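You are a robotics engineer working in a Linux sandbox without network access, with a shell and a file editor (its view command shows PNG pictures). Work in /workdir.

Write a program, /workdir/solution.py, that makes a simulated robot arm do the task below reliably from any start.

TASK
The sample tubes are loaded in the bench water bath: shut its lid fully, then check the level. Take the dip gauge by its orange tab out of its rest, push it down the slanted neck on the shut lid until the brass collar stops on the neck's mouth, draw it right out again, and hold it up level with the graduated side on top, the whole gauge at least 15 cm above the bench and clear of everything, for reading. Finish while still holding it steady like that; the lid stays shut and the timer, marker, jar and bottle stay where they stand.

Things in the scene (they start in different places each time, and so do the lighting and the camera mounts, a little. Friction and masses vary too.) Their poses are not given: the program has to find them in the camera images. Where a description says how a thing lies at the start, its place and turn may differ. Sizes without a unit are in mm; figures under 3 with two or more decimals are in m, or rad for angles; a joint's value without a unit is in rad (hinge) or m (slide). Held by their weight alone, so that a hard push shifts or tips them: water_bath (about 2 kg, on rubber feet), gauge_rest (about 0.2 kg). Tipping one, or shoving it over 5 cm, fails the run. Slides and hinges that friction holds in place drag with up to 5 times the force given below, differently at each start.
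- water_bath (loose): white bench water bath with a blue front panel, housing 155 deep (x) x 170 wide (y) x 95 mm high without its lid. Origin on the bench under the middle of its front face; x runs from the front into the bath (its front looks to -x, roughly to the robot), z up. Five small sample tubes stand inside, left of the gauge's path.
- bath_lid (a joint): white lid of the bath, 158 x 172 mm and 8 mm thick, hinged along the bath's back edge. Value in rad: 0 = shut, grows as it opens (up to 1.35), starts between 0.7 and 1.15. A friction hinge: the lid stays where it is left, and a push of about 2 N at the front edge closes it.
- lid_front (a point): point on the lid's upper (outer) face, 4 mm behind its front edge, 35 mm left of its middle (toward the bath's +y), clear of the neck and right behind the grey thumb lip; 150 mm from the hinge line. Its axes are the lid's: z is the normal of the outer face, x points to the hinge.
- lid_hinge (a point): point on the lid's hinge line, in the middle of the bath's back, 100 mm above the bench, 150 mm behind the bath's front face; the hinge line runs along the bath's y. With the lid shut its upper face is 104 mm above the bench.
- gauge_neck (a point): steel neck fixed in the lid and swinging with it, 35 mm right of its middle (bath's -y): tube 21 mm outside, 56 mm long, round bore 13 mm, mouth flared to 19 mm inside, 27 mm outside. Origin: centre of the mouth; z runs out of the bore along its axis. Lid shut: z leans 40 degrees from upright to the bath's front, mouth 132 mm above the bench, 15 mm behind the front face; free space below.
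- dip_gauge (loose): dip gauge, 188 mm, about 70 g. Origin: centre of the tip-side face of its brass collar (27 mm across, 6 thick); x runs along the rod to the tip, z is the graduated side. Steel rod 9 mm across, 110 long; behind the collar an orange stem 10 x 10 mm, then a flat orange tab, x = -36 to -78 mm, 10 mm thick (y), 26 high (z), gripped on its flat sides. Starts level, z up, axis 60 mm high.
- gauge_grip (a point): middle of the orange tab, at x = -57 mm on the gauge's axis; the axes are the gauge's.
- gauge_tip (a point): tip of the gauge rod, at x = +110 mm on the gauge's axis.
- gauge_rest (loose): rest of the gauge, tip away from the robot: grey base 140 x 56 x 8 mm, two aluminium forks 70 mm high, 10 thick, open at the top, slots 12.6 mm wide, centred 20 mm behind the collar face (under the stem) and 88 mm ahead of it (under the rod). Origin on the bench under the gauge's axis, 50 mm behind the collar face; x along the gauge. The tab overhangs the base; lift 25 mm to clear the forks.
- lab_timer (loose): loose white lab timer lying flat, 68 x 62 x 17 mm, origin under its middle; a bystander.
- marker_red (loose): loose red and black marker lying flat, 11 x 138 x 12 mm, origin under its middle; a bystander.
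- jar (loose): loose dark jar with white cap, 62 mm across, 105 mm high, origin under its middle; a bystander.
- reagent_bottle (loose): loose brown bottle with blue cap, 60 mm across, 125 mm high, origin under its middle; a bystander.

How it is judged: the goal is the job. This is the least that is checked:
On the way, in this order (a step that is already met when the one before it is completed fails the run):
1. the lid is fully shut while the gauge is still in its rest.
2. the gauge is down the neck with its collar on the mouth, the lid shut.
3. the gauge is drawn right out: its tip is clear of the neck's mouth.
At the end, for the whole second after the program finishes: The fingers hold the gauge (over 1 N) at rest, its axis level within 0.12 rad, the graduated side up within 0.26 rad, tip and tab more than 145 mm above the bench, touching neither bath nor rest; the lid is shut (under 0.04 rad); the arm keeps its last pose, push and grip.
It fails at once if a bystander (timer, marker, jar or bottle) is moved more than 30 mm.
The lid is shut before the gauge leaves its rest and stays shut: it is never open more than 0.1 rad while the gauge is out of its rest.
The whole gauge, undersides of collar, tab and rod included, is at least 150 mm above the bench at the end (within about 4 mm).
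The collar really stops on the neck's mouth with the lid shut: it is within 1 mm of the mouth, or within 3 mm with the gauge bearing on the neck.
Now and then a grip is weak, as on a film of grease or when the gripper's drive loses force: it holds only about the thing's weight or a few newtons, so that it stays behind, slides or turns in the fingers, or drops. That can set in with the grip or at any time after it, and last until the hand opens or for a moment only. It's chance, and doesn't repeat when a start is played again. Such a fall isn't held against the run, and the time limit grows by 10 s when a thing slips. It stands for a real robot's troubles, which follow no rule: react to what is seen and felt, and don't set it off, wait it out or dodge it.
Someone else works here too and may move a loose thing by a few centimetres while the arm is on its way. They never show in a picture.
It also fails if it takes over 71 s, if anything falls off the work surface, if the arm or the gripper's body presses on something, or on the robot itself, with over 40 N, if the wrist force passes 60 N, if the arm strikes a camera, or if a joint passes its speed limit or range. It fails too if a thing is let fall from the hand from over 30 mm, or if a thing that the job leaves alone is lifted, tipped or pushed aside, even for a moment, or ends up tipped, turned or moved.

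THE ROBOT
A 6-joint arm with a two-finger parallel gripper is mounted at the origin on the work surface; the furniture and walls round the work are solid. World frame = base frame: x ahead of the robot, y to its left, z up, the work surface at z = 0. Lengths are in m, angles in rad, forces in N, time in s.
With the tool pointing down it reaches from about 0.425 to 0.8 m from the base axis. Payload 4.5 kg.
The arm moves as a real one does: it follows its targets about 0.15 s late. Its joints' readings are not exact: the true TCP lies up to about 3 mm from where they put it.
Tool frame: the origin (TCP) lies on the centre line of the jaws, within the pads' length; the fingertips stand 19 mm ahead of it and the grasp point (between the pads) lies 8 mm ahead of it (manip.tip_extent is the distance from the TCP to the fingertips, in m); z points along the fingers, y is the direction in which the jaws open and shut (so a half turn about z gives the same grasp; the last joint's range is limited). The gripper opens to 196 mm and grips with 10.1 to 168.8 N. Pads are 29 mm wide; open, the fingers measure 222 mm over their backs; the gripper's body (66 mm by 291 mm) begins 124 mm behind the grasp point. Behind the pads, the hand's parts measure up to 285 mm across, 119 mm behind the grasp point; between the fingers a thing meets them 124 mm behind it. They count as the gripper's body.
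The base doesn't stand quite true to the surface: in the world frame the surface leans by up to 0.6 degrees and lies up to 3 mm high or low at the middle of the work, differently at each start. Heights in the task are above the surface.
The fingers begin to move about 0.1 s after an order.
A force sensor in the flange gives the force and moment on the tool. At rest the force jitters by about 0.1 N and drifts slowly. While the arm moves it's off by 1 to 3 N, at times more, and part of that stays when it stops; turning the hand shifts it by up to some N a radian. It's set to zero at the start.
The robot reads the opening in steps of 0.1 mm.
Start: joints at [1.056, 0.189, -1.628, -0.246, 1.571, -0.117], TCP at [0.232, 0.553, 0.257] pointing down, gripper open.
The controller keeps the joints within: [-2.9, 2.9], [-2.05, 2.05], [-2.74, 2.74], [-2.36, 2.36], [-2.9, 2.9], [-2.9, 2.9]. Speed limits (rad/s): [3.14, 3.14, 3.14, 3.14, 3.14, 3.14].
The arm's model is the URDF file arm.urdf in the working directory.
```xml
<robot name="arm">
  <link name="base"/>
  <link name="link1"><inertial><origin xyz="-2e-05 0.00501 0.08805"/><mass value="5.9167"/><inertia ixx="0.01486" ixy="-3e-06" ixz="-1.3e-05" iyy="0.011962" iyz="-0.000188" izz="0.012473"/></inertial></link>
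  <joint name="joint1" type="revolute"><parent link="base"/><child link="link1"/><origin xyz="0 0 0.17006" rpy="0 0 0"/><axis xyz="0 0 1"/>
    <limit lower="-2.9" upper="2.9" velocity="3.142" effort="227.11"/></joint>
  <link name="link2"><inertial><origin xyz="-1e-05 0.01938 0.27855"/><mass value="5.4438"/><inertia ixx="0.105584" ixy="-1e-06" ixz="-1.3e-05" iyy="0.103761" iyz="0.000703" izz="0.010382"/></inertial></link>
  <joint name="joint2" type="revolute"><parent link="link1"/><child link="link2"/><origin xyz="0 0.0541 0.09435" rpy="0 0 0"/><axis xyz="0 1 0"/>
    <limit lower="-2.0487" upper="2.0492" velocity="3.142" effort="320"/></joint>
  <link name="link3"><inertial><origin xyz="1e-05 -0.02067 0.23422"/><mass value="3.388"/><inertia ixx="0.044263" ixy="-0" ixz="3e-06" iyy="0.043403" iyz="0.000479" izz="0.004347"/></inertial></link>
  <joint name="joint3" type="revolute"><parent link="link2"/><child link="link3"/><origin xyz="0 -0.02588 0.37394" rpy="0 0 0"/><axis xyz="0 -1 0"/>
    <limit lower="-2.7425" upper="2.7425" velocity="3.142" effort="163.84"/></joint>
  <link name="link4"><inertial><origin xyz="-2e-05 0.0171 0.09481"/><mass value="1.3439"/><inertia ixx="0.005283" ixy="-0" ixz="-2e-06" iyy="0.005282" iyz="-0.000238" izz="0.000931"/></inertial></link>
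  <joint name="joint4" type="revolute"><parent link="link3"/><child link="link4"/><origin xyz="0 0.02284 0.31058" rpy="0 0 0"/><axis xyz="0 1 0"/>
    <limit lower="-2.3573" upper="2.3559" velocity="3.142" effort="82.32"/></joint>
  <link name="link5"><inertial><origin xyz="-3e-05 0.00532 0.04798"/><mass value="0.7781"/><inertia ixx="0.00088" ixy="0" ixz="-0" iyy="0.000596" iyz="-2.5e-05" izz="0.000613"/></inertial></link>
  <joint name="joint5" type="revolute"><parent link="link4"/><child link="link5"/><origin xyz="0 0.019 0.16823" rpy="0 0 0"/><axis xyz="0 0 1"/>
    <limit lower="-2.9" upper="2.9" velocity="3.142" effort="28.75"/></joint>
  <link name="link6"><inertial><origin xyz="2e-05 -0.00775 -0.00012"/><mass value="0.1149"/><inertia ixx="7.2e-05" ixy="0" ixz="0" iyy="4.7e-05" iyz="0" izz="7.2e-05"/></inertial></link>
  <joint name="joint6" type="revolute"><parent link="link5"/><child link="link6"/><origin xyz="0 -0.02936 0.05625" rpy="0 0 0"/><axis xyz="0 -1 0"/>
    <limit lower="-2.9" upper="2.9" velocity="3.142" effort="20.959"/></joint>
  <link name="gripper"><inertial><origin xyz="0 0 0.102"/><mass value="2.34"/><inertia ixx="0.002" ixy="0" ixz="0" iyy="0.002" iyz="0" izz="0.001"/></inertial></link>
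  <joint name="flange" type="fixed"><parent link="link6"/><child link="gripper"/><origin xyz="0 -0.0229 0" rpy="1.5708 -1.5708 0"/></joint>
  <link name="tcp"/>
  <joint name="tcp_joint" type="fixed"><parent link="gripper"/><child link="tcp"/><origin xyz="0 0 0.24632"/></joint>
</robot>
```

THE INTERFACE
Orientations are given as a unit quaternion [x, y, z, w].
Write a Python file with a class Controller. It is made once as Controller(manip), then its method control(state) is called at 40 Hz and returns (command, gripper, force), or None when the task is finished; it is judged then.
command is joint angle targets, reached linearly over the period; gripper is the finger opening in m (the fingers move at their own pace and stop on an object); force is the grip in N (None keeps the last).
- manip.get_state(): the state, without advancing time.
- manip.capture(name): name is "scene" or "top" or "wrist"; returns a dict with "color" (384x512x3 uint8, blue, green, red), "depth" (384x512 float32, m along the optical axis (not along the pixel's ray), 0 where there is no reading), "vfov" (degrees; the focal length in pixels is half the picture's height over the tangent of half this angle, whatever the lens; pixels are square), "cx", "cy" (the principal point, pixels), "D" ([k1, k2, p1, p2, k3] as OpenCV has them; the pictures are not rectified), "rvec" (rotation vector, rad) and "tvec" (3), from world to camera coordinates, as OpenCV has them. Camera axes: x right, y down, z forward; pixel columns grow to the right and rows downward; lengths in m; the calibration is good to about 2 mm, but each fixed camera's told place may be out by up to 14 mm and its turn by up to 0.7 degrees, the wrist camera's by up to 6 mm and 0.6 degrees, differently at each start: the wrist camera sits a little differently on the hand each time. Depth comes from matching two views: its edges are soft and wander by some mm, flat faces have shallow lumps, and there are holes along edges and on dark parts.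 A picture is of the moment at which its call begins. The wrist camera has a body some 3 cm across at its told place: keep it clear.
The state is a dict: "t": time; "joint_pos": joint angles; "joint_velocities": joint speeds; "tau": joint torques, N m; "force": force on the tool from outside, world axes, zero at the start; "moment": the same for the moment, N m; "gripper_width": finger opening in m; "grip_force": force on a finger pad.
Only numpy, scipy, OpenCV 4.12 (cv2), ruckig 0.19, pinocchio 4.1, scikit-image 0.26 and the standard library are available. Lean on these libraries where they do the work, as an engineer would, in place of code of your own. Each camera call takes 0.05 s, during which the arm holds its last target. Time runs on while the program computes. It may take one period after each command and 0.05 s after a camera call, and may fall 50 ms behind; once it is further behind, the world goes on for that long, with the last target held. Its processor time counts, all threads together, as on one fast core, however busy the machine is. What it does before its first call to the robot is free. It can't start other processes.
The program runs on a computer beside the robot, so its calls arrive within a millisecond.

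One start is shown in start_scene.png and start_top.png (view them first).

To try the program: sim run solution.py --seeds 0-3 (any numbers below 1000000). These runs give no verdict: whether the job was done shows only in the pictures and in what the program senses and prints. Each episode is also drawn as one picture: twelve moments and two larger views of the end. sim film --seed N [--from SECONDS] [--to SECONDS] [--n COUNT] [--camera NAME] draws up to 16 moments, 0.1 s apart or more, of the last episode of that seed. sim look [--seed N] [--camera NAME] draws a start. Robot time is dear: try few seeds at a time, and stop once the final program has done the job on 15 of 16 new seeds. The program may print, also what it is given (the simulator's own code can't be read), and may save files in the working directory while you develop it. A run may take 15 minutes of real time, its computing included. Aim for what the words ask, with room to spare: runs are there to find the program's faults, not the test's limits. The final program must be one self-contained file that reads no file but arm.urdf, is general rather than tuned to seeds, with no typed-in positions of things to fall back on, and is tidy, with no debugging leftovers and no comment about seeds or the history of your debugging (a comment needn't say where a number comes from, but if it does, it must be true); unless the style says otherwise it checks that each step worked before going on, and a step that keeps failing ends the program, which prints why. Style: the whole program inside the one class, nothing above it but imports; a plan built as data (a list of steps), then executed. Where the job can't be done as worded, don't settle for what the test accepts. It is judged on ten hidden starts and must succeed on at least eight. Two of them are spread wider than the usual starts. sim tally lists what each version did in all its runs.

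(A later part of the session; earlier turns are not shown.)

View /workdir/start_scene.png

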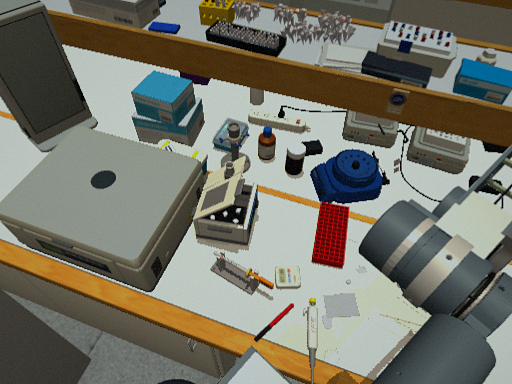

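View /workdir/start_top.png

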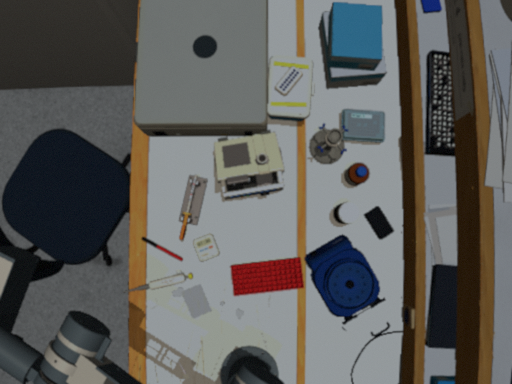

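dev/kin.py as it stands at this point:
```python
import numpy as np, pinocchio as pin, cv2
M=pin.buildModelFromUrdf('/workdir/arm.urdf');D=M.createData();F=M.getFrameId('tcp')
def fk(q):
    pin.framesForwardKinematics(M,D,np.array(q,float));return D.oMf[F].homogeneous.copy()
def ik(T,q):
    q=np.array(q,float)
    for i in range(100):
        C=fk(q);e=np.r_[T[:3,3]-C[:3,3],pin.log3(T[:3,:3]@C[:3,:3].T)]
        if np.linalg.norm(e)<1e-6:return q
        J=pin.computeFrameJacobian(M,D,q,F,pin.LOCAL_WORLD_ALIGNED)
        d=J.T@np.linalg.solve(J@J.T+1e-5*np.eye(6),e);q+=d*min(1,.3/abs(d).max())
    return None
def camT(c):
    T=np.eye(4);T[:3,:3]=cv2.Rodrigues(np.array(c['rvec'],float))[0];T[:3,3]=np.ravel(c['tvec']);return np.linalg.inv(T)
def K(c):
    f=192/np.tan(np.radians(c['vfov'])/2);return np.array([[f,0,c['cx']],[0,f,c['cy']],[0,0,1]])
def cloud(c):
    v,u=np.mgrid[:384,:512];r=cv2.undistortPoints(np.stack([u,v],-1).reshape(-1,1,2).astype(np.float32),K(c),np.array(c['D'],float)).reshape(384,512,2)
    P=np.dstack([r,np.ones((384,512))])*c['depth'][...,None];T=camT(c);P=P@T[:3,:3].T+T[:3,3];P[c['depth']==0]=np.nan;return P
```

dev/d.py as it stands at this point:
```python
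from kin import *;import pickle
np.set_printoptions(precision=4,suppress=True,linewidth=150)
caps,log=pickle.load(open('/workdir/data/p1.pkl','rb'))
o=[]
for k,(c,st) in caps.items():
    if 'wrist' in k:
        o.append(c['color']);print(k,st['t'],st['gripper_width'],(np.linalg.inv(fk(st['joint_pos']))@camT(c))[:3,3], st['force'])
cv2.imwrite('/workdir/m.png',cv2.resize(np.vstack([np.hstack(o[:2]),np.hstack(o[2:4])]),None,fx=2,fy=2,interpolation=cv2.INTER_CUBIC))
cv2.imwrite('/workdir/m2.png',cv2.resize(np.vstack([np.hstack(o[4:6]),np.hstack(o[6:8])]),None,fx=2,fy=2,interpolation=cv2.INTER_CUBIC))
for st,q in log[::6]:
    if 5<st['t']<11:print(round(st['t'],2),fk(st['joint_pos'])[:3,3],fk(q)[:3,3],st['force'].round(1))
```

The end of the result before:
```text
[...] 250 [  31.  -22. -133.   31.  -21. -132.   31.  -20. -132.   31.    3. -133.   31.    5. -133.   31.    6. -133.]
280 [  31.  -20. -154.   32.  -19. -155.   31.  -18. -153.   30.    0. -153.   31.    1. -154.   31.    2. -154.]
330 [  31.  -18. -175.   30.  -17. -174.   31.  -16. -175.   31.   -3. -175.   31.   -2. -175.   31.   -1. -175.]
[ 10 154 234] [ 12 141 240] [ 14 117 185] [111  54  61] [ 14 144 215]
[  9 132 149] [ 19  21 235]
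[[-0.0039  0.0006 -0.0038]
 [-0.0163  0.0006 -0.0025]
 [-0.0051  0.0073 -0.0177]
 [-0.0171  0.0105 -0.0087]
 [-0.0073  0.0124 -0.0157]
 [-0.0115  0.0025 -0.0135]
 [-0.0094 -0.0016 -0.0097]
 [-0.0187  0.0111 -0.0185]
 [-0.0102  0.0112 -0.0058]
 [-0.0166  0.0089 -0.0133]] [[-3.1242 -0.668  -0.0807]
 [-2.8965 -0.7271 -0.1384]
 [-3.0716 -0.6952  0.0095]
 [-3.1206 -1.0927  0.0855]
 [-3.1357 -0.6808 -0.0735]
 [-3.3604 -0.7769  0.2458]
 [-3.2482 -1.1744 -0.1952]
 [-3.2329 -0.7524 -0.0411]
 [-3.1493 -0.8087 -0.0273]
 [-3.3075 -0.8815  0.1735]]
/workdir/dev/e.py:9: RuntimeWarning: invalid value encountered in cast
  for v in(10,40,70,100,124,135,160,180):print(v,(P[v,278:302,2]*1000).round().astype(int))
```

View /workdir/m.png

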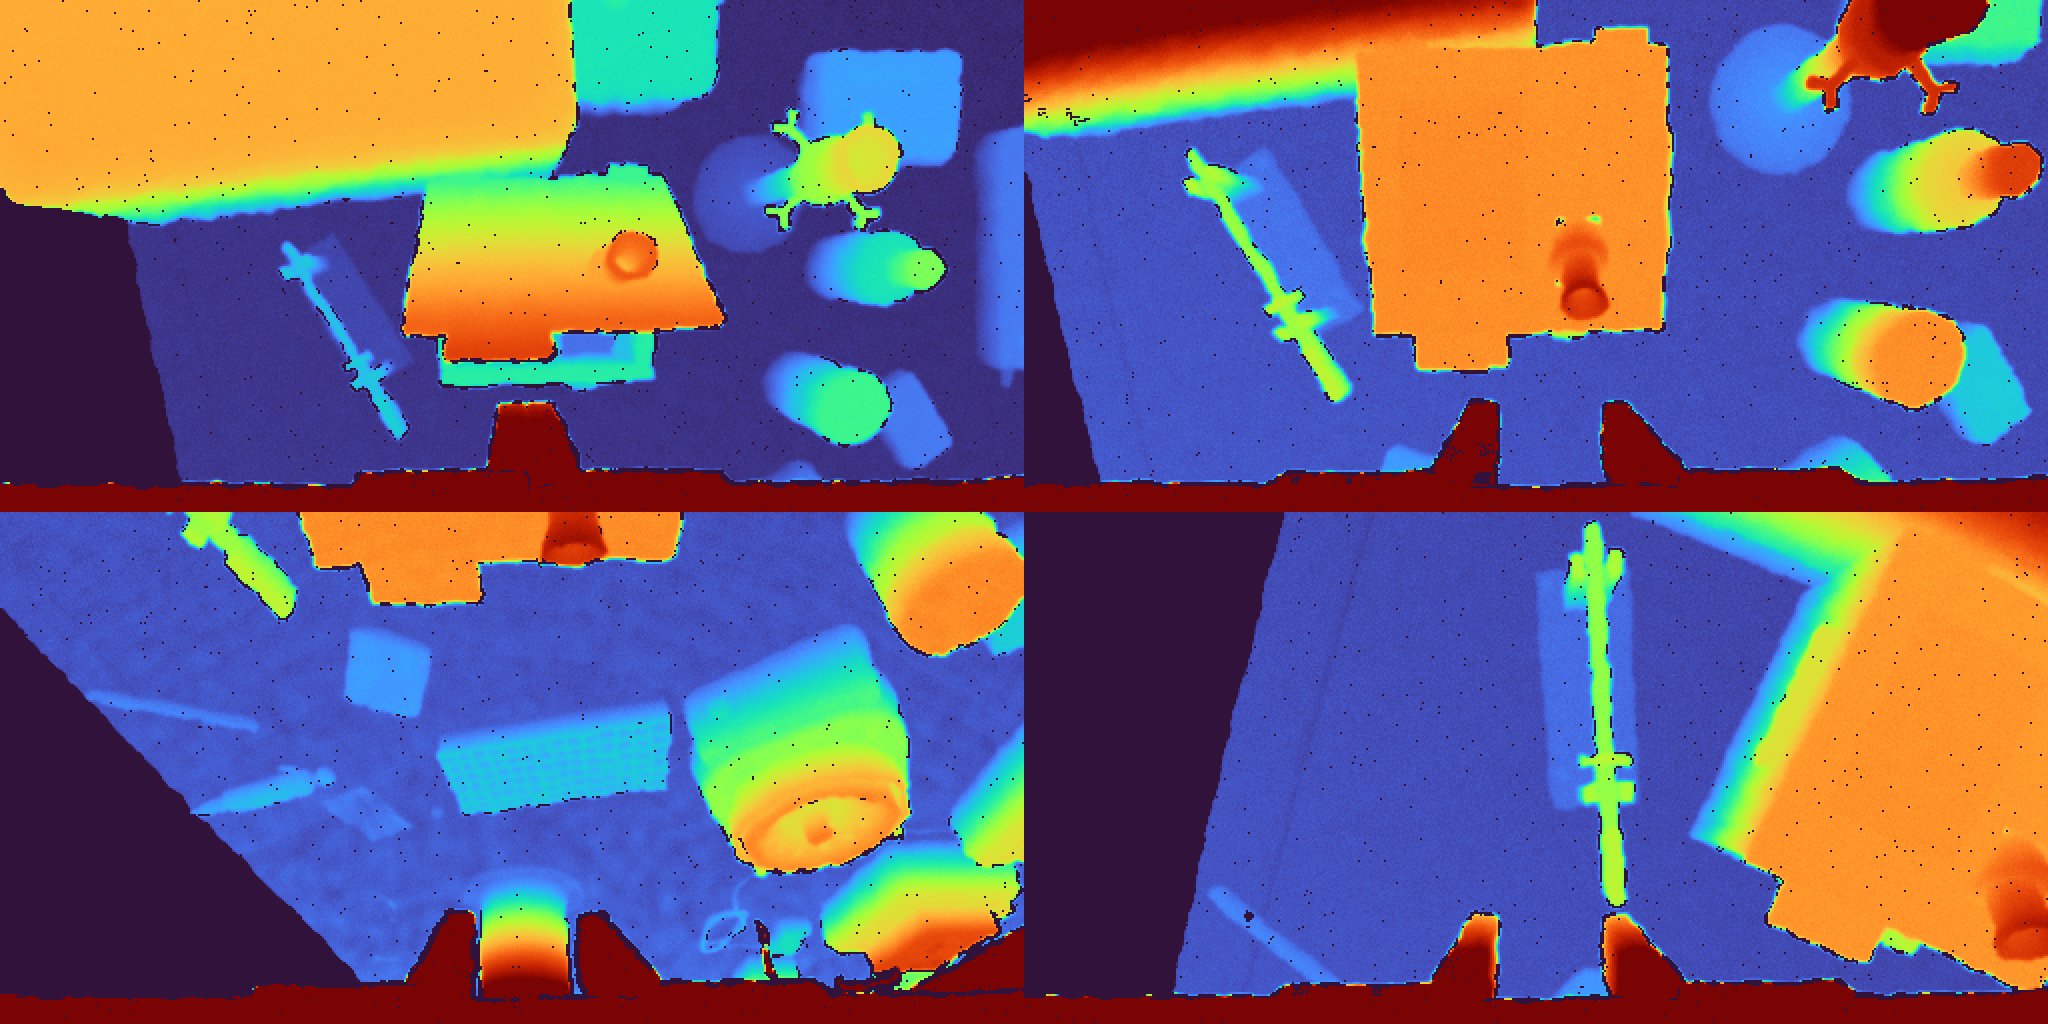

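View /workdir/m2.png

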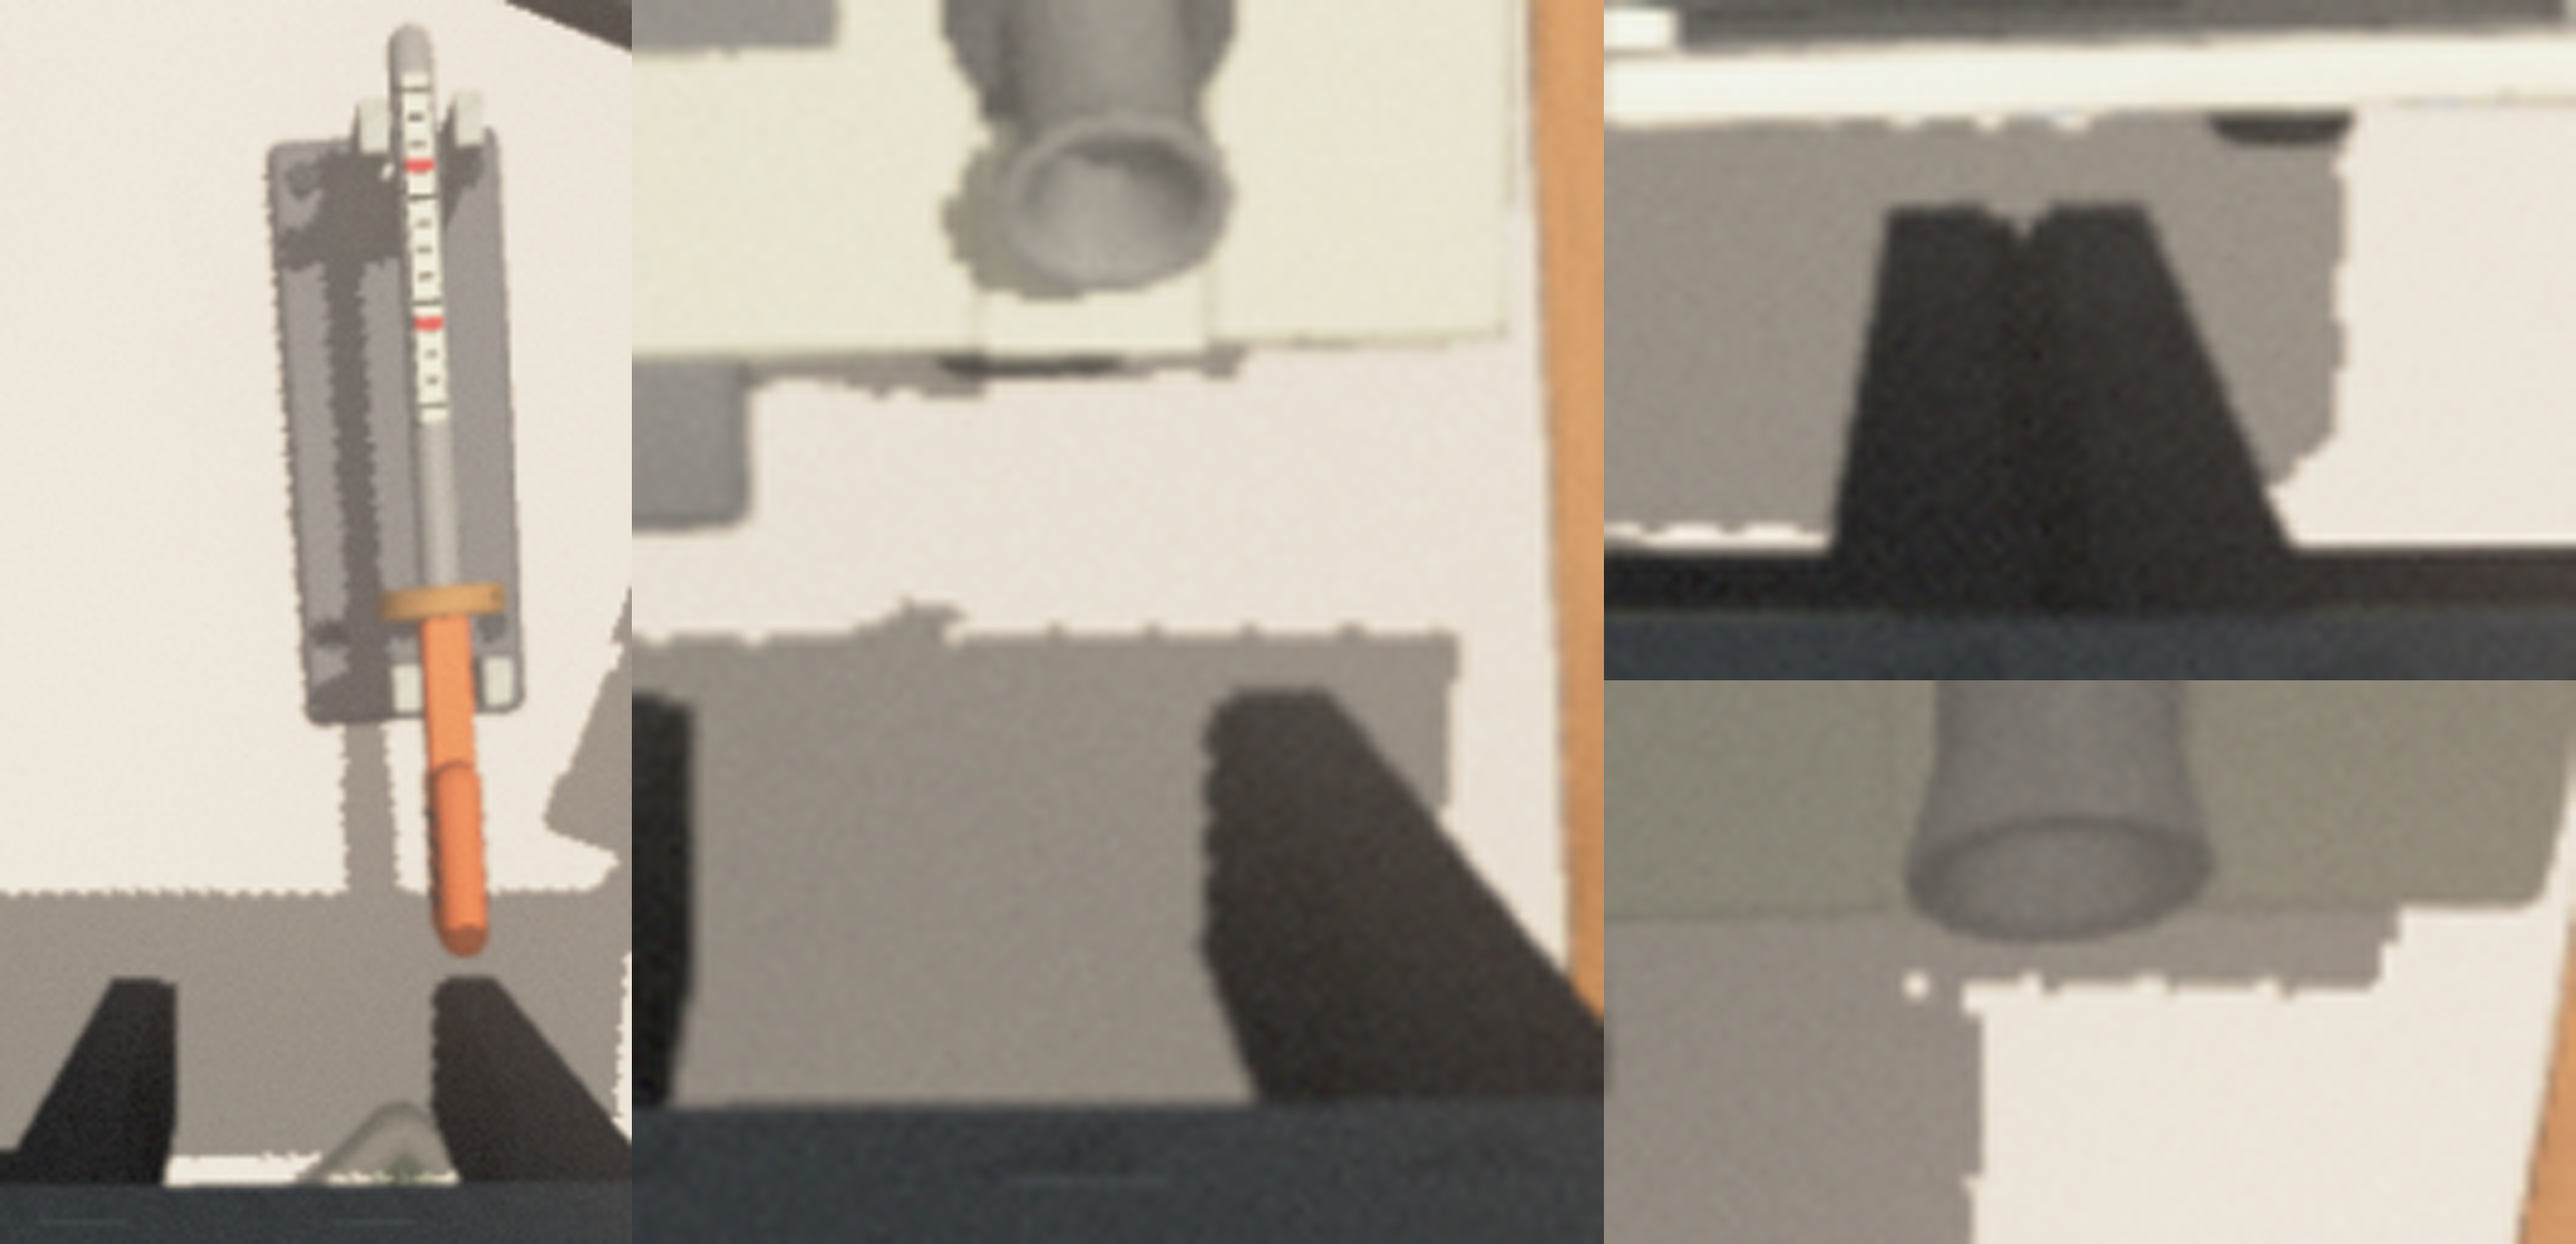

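```bash
cd /workdir; cat > dev/f.py <<'E'
from kin import *;import pickle
from scipy import ndimage as ni
np.set_printoptions(precision=4,suppress=True,linewidth=170)
caps,log=pickle.load(open('/workdir/data/p1.pkl','rb'))
def fitp(p,ax):
    o=[i for i in range(3) if i!=ax];A=np.c_[p[:,o],np.ones(len(p))];k=np.ones(len(p),bool)
    for i in range(6):
        w=np.linalg.lstsq(A[k],p[k,ax],rcond=None)[0];r=p[:,ax]-A@w;k=abs(r)<2.5*r[k].std()
    return w,r[k].std()
for k,(c,st) in caps.items():
    if 'wrist' not in k:continue
    P=cloud(c);Ti=np.linalg.inv(fk(st['joint_pos']));Q=P@Ti[:3,:3].T+Ti[:3,3]
    p=Q[255:].reshape(-1,3);p=p[np.isfinite(p[:,0])];w,s=fitp(p-[0,0,-.116],0)
    b=P[:235].reshape(-1,3);b=b[abs(b[:,2])<.008];wb,sb=fitp(b-[.5,0,0],2)
    l=P[:235].reshape(-1,3);l=l[(abs(l[:,2]-.106)<.006)&(abs(l[:,1])<.07)&(l[:,0]<.66)];wl,sl=fitp(l-[.56,0,0],2)
    print(k,'body',w,round(s,5),'bench',wb,round(sb,5),'lid',wl,round(sl,5))
c,st=caps['neck0_wrist'];P=cloud(c);Ti=np.linalg.inv(fk(st['joint_pos']));Q=P@Ti[:3,:3].T+Ti[:3,3]
for u in(60,260,450):
  print(np.c_[np.arange(238,262),Q[238:262,u]*1000,c['color'][238:262,u]].round(1)[::1].T)
print((Q[250::15,::50,0]*1000).round(1))
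E
python3 dev/f.py
```

```text
over_wrist body [ 0.0039 -0.0014  0.031 ] 0.00039 bench [-0.0066  0.0047  0.0044] 0.001 lid [0.0105 0.001  0.1006] 0.00041
lid_wrist body [ 0.0038 -0.002   0.031 ] 0.00039 bench [-0.0067  0.0048  0.004 ] 0.00093 lid [ 0.0633 -0.019   0.1044] 0.00364
shut_wrist body [ 0.004  -0.0019  0.031 ] 0.00039 bench [-0.0069  0.005   0.003 ] 0.00075 lid [-0.0018  0.0073  0.1066] 0.00079
neck0_wrist body [ 0.0041 -0.0022  0.031 ] 0.00039 bench [-0.0065  0.0045  0.0039] 0.00081 lid [0.0019 0.0077 0.1076] 0.00084
neck1_wrist body [ 0.0039 -0.0017  0.031 ] 0.00039 bench [-0.0066  0.0047  0.0031] 0.0008 lid [-0.0006  0.0068  0.1069] 0.00083
neck2_wrist body [ 0.0038 -0.0018  0.031 ] 0.00039 bench [-0.0049  0.0011  0.0043] 0.00098 lid [ 0.0057 -0.0006  0.1076] 0.00081
g0_wrist body [ 0.004  -0.0022  0.031 ] 0.00039 bench [-0.0084  0.0044  0.0031] 0.00083 lid [-0.0021  0.0067  0.1066] 0.00083
g1_wrist body [ 0.0039 -0.0015  0.031 ] 0.00039 bench [-0.0084  0.0041  0.0026] 0.00074 lid [-0.0005  0.0027  0.1061] 0.00078
[[ 238.   239.   240.   241.   242.   243.   244.   245.   246.   247.   248.   249.   250.   251.   252.   253.   254.   255.   256.   257.   258.   259.   260.
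   261. ]
 [ -97.7  -94.7    nan    nan   30.2   30.7   31.1   31.6   30.8   30.5   31.2   30.6   30.6   30.5   30.6   30.5   30.3   31.    30.7   30.6   30.6   30.3   30.7
    30.9]
 [-342.3 -333.3    nan    nan  -93.4  -91.8  -90.3  -88.6  -89.4  -89.2  -87.4  -87.7  -87.1  -86.5  -85.7  -85.3  -85.   -83.2  -83.2  -82.9  -82.3  -82.2  -81.
   -80. ]
 [ 186.8  175.2    nan    nan -124.7 -126.8 -128.6 -130.8 -130.  -130.3 -132.7 -132.4 -133.2 -134.  -135.  -135.6 -136.1 -138.4 -138.6 -139.  -139.8 -140.  -141.6
  -142.9]
 [  87.    88.    90.    85.    80.    63.    62.    63.    56.    55.    56.    55.    56.    63.    61.    64.    58.    63.    61.    63.    64.    59.    58.
    62. ]
 [ 142.   144.   147.   142.   122.    81.    63.    60.    56.    55.    54.    52.    55.    58.    59.    61.    57.    60.    57.    60.    62.    57.    55.
    59. ]
 [ 201.   204.   206.   201.   167.   100.    63.    55.    51.    50.    48.    49.    52.    57.    54.    55.    52.    56.    53.    57.    58.    54.    51.
    56. ]]
[[ 238.   239.   240.   241.   242.   243.   244.   245.   246.   247.   248.   249.   250.   251.   252.   253.   254.   255.   256.   257.   258.   259.   260.
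   261. ]
 [ -95.3  -96.9  -98.6 -101.  -100.1    nan    nan    nan   30.6   30.8   30.9   30.9   31.3   31.    31.    31.2   31.    31.3   30.7   30.6   31.2   31.6   31.
    30.9]
 [  -1.9   -1.9   -1.9   -1.8   -2.     nan    nan    nan   -9.4   -9.5   -9.5   -9.5   -9.5   -9.6   -9.6   -9.6   -9.6   -9.6   -9.6   -9.6   -9.7   -9.7   -9.7
    -9.7]
 [ 188.1  187.7  187.6  189.1  182.9    nan    nan    nan -127.8 -129.1 -130.2 -131.2 -132.9 -133.1 -134.  -135.2 -135.7 -137.1 -136.7 -137.4 -139.3 -140.8 -140.5
  -141. ]
 [ 127.   129.   128.   125.   126.    99.    67.    59.    63.    63.    59.    62.    60.    61.    63.    61.    61.    61.    61.    65.    59.    61.    62.
    64. ]
 [ 137.   141.   140.   137.   137.   105.    67.    57.    61.    62.    60.    59.    59.    58.    59.    59.    59.    60.    59.    63.    58.    59.    60.
    60. ]
 [ 146.   148.   147.   143.   144.   109.    67.    55.    58.    59.    57.    55.    56.    55.    56.    56.    55.    54.    55.    58.    54.    56.    55.
    54. ]]
[[ 238.   239.   240.   241.   242.   243.   244.   245.   246.   247.   248.   249.   250.   251.   252.   253.   254.   255.   256.   257.   258.   259.   260.
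   261. ]
 [ -98.   -93.3    nan    nan   27.3   30.9   31.2   31.    31.3   31.7   30.8   31.3   31.4   31.5   31.5   31.1   31.2   31.3   31.6   31.1   32.    31.2   30.8
    31.2]
 [ 323.7  311.4    nan    nan   76.3   68.8   67.5   67.1   65.9   64.6   65.5   63.9   63.    62.3   61.6   61.6   60.9   60.2   59.    59.3   57.3   57.9   58.1
    56.9]
 [ 188.6  173.1    nan    nan -117.7 -127.  -128.7 -129.3 -130.9 -132.6 -131.5 -133.5 -134.8 -135.7 -136.7 -136.7 -137.7 -138.7 -140.2 -140.  -142.4 -141.8 -141.6
  -143.1]
 [ 212.   209.   188.   138.    87.    78.    78.    77.    77.    81.    82.    77.    72.    75.    72.    75.    76.    74.    73.    76.    73.    72.    69.
    70. ]
 [ 223.   221.   204.   145.    90.    79.    80.    79.    80.    82.    82.    76.    74.    75.    74.    77.    77.    75.    72.    77.    74.    74.    70.
    71. ]
 [ 231.   230.   215.   154.    92.    83.    82.    80.    81.    84.    83.    78.    74.    76.    74.    77.    78.    75.    73.    77.    74.    73.    71.
    70. ]]
[[30.6 30.7 30.9 31.1 31.1 31.1 30.9 30.9 31.1 31.4 30.8]
 [30.2 31.  31.5 30.5 30.3 30.8 31.  31.  31.3 31.5 31.6]
 [30.7 31.2 31.  30.7 31.1 30.5 31.  31.  32.  30.9 31.1]
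 [31.2 30.6 30.7 30.8 30.5 31.  30.7 31.5 31.3 31.5 32. ]
 [30.7 31.1 31.2 30.7 31.2 30.4 30.2 31.5 31.8 31.3 31.1]
 [31.4 30.  31.3 30.6  nan 31.9 31.2 30.9 30.6 30.9 31.6]
 [31.3 30.6 31.1 31.4 30.9 30.8 31.3 30.8 31.8 30.7 30.8]
 [ nan 30.2 31.  31.2 30.5 31.3 31.3 31.4 31.9 30.7 31. ]
 [ nan  nan 28.2 29.5 29.4  nan 29.8  nan  nan  nan  nan]]
```

```bash
cd /workdir; cat > dev/g.py <<'E'
from kin import *;import pickle
np.set_printoptions(precision=4,suppress=True,linewidth=170)
caps,log=pickle.load(open('/workdir/data/p1.pkl','rb'))
o=[]
for k in('neck0','neck1'):
  c,st=caps[k+'_wrist'];P=cloud(c)
  l=P[:235].reshape(-1,3);l=l[(abs(l[:,2]-.107)<.003)&(abs(l[:,1])<.07)&(l[:,0]<.66)&(l[:,0]>.5)];z=np.median(l[:,2])
  for dz in(0,.028):
    a=-.087;R=np.array([[np.cos(a),-np.sin(a)],[np.sin(a),np.cos(a)]])
    s=.00025;i,j=np.mgrid[:800,:800];xy=np.stack([.1-i*s,.1-j*s],-1)@R.T+[.6,-.005]
    pts=np.dstack([xy,np.full((800,800),z+dz)]).reshape(-1,3)
    uv=cv2.projectPoints(pts,c['rvec'],c['tvec'],K(c),c['D'])[0].reshape(800,800,2).astype(np.float32)
    im=cv2.remap(c['color'],uv[...,0],uv[...,1],cv2.INTER_CUBIC);o.append(im)
    g=im.astype(float).sum(2)
    def pk(p,n):
        d=abs(np.gradient(p));from scipy.signal import find_peaks;i=find_peaks(d,height=1.2,distance=12)[0];return [(round((.1-x*s)*1000,1),round(d[x],1)) for x in i]
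    if dz==0:
        for r in(150,250,500):print(k,'y row',r,pk(g[r:r+30].mean(0),4))
        for r in(100,180,380,690):print(k,'x col',r,pk(g[:,r:r+20].mean(1),4))
cv2.imwrite('/workdir/m.png',np.vstack([np.hstack(o[:2]),np.hstack(o[2:])]))
E
python3 dev/g.py | sed 's/np.float64//g'
cat > dev/h.py <<'E'
from kin import *
from scipy.spatial.transform import Rotation as Ro
def F(p=(0,0,0),y=0,pi=0,r=0):
    T=np.eye(4);T[:3,:3]=Ro.from_euler('ZYX',[y,pi,r]).as_matrix();T[:3,3]=p;return T
q0=[0,.189,-1.628,-.246,1.571,0]
for x,y,yaw in[(.44,0,0),(.52,0,0),(.55,0,0),(.55,0,.3),(.52,.25,-.3),(.52,.25,.3),(.55,.28,0),(.58,.28,.3)]:
  s=''
  for th in(0,8,16):
    for d in(.14,0):
      T=F((x,y,0),yaw)@F((.015,-.035,.132),0,np.radians(50))@F((-d-.057,0,0),0,-np.radians(th))@F(r=np.pi)@F((0,0,-.008))
      q=ik(T,q0);s+=' %6s'%('-' if q is None else round(q[2],2))
    s+=' |'
  print(x,y,yaw,s)
E
python3 dev/h.py
```

View /workdir/m.png

```text
neck0 y row 150 [((95.5), (1.3)), ((92.5), (6.3)), ((86.0), (1.8)), ((82.8), (8.3)), ((71.8), (5.6)), ((67.0), (9.8)), ((48.0), (21.3)), ((44.8), (1.3)), ((29.0), (2.2)), ((18.0), (2.3)), ((7.8), (1.8)), ((-6.5), (2.4)), ((-13.7), (2.2)), ((-17.5), (1.4)), ((-22.2), (18.6)), ((-36.8), (13.1)), ((-64.2), (20.1)), ((-67.8), (1.6)), ((-98.8), (2.3))]
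neck0 y row 250 [((71.0), (2.1)), ((67.2), (38.3)), ((47.8), (28.6)), ((32.8), (1.5)), ((10.8), (1.2)), ((-2.8), (1.4)), ((-22.0), (30.6)), ((-36.8), (16.7)), ((-40.3), (1.7)), ((-64.5), (10.5)), ((-99.2), (1.6))]
neck0 y row 500 [((89.0), (4.9)), ((85.0), (22.6)), ((68.0), (10.9)), ((47.0), (35.5)), ((37.0), (1.2)), ((2.5), (1.3)), ((-23.2), (24.5)), ((-35.0), (40.6)), ((-41.8), (4.6)), ((-45.0), (5.3)), ((-48.2), (4.1)), ((-51.7), (3.1)), ((-62.2), (8.9)), ((-65.2), (3.7)), ((-69.8), (40.0))]
neck0 x col 100 [((94.0), (1.6)), ((85.0), (1.3)), ((72.5), (3.2)), ((68.2), (5.1)), ((64.8), (8.8)), ((61.5), (57.3)), ((-7.5), (1.9)), ((-47.5), (7.7)), ((-51.0), (14.0)), ((-56.7), (23.9))]
neck0 x col 180 [((99.2), (2.2)), ((96.2), (1.9)), ((92.2), (1.8)), ((89.3), (3.3)), ((85.5), (49.9)), ((62.5), (1.4)), ((16.0), (1.2)), ((-67.0), (1.2)), ((-70.0), (28.1)), ((-73.5), (32.2)), ((-76.7), (1.2))]
neck0 x col 380 [((99.2), (1.8)), ((93.0), (2.4)), ((89.0), (1.9)), ((86.0), (66.1)), ((60.5), (30.4)), ((52.0), (1.9)), ((37.5), (1.5)), ((21.5), (1.4)), ((15.0), (2.3)), ((10.3), (1.4)), ((6.3), (1.5)), ((-27.5), (1.4)), ((-33.0), (26.4)), ((-68.5), (26.5)), ((-73.8), (1.4)), ((-79.7), (1.7)), ((-90.0), (36.6))]
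neck0 x col 690 [((95.2), (20.3)), ((92.2), (3.1)), ((86.8), (57.0)), ((-65.0), (1.8)), ((-69.0), (15.9)), ((-72.3), (1.3)), ((-92.8), (1.2))]
neck1 y row 150 [((83.5), (2.3)), ((78.2), (2.1)), ((69.0), (40.8)), ((48.5), (16.1)), ((19.0), (1.5)), ((4.5), (2.5)), ((-8.2), (1.3)), ((-16.2), (1.2)), ((-21.7), (18.2)), ((-38.8), (12.1)), ((-63.8), (6.8)), ((-98.5), (2.1))]
neck1 y row 250 [((69.8), (14.5)), ((48.2), (37.2)), ((-21.5), (27.7)), ((-36.8), (8.6)), ((-64.2), (5.9))]
neck1 y row 500 [((98.2), (3.8)), ((93.8), (22.5)), ((68.8), (24.7)), ((64.8), (1.7)), ((47.0), (36.5)), ((34.8), (2.0)), ((14.5), (1.5)), ((-19.8), (1.5)), ((-23.2), (24.4)), ((-35.2), (38.6)), ((-41.5), (6.6)), ((-44.7), (5.0)), ((-48.7), (3.2)), ((-52.2), (2.7)), ((-57.5), (2.2)), ((-62.0), (6.6)), ((-65.2), (1.9)), ((-70.0), (34.7))]
neck1 x col 100 [((70.2), (1.7)), ((65.5), (2.2)), ((59.3), (5.0)), ((53.8), (7.0)), ((50.2), (3.2)), ((46.8), (48.3)), ((25.0), (1.4)), ((17.2), (1.3)), ((-66.0), (16.2)), ((-72.0), (23.8))]
neck1 x col 180 [((93.2), (1.7)), ((88.0), (2.2)), ((84.5), (39.2)), ((-70.0), (33.9)), ((-84.2), (1.3)), ((-90.0), (40.4))]
neck1 x col 380 [((88.3), (2.3)), ((85.2), (46.0)), ((82.2), (1.8)), ((60.0), (25.3)), ((29.0), (1.2)), ((20.0), (1.2)), ((-33.8), (37.6)), ((-62.0), (62.5)), ((-66.0), (2.9)), ((-73.8), (1.8)), ((-77.5), (2.5)), ((-83.5), (2.8)), ((-87.2), (2.1)), ((-92.8), (2.8)), ((-99.2), (1.6))]
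neck1 x col 690 [((95.2), (8.5)), ((86.3), (36.4)), ((12.5), (1.3)), ((-59.8), (2.6)), ((-62.8), (51.6)), ((-69.8), (1.5)), ((-77.7), (2.0)), ((-83.5), (1.9)), ((-90.5), (1.7)), ((-97.2), (1.9))]
0.44 0 0    -1.2  -1.14 |  -1.35  -1.35 |   -1.5  -1.54 |
0.52 0 0   -0.82  -0.65 |  -1.05  -0.97 |  -1.25  -1.23 |
0.55 0 0   -0.62  -0.31 |   -0.9  -0.78 |  -1.14  -1.09 |
0.55 0 0.3   -0.66   -0.4 |  -0.93  -0.82 |  -1.16   -1.1 |
0.52 0.25 -0.3   -0.86  -0.76 |  -1.06  -1.03 |  -1.24  -1.25 |
0.52 0.25 0.3    -0.4      - |  -0.77  -0.61 |  -1.04  -0.97 |
0.55 0.28 0       -      - |  -0.65  -0.46 |  -0.95  -0.87 |
0.58 0.28 0.3       -      - |      -      - |  -0.67  -0.46 |
```

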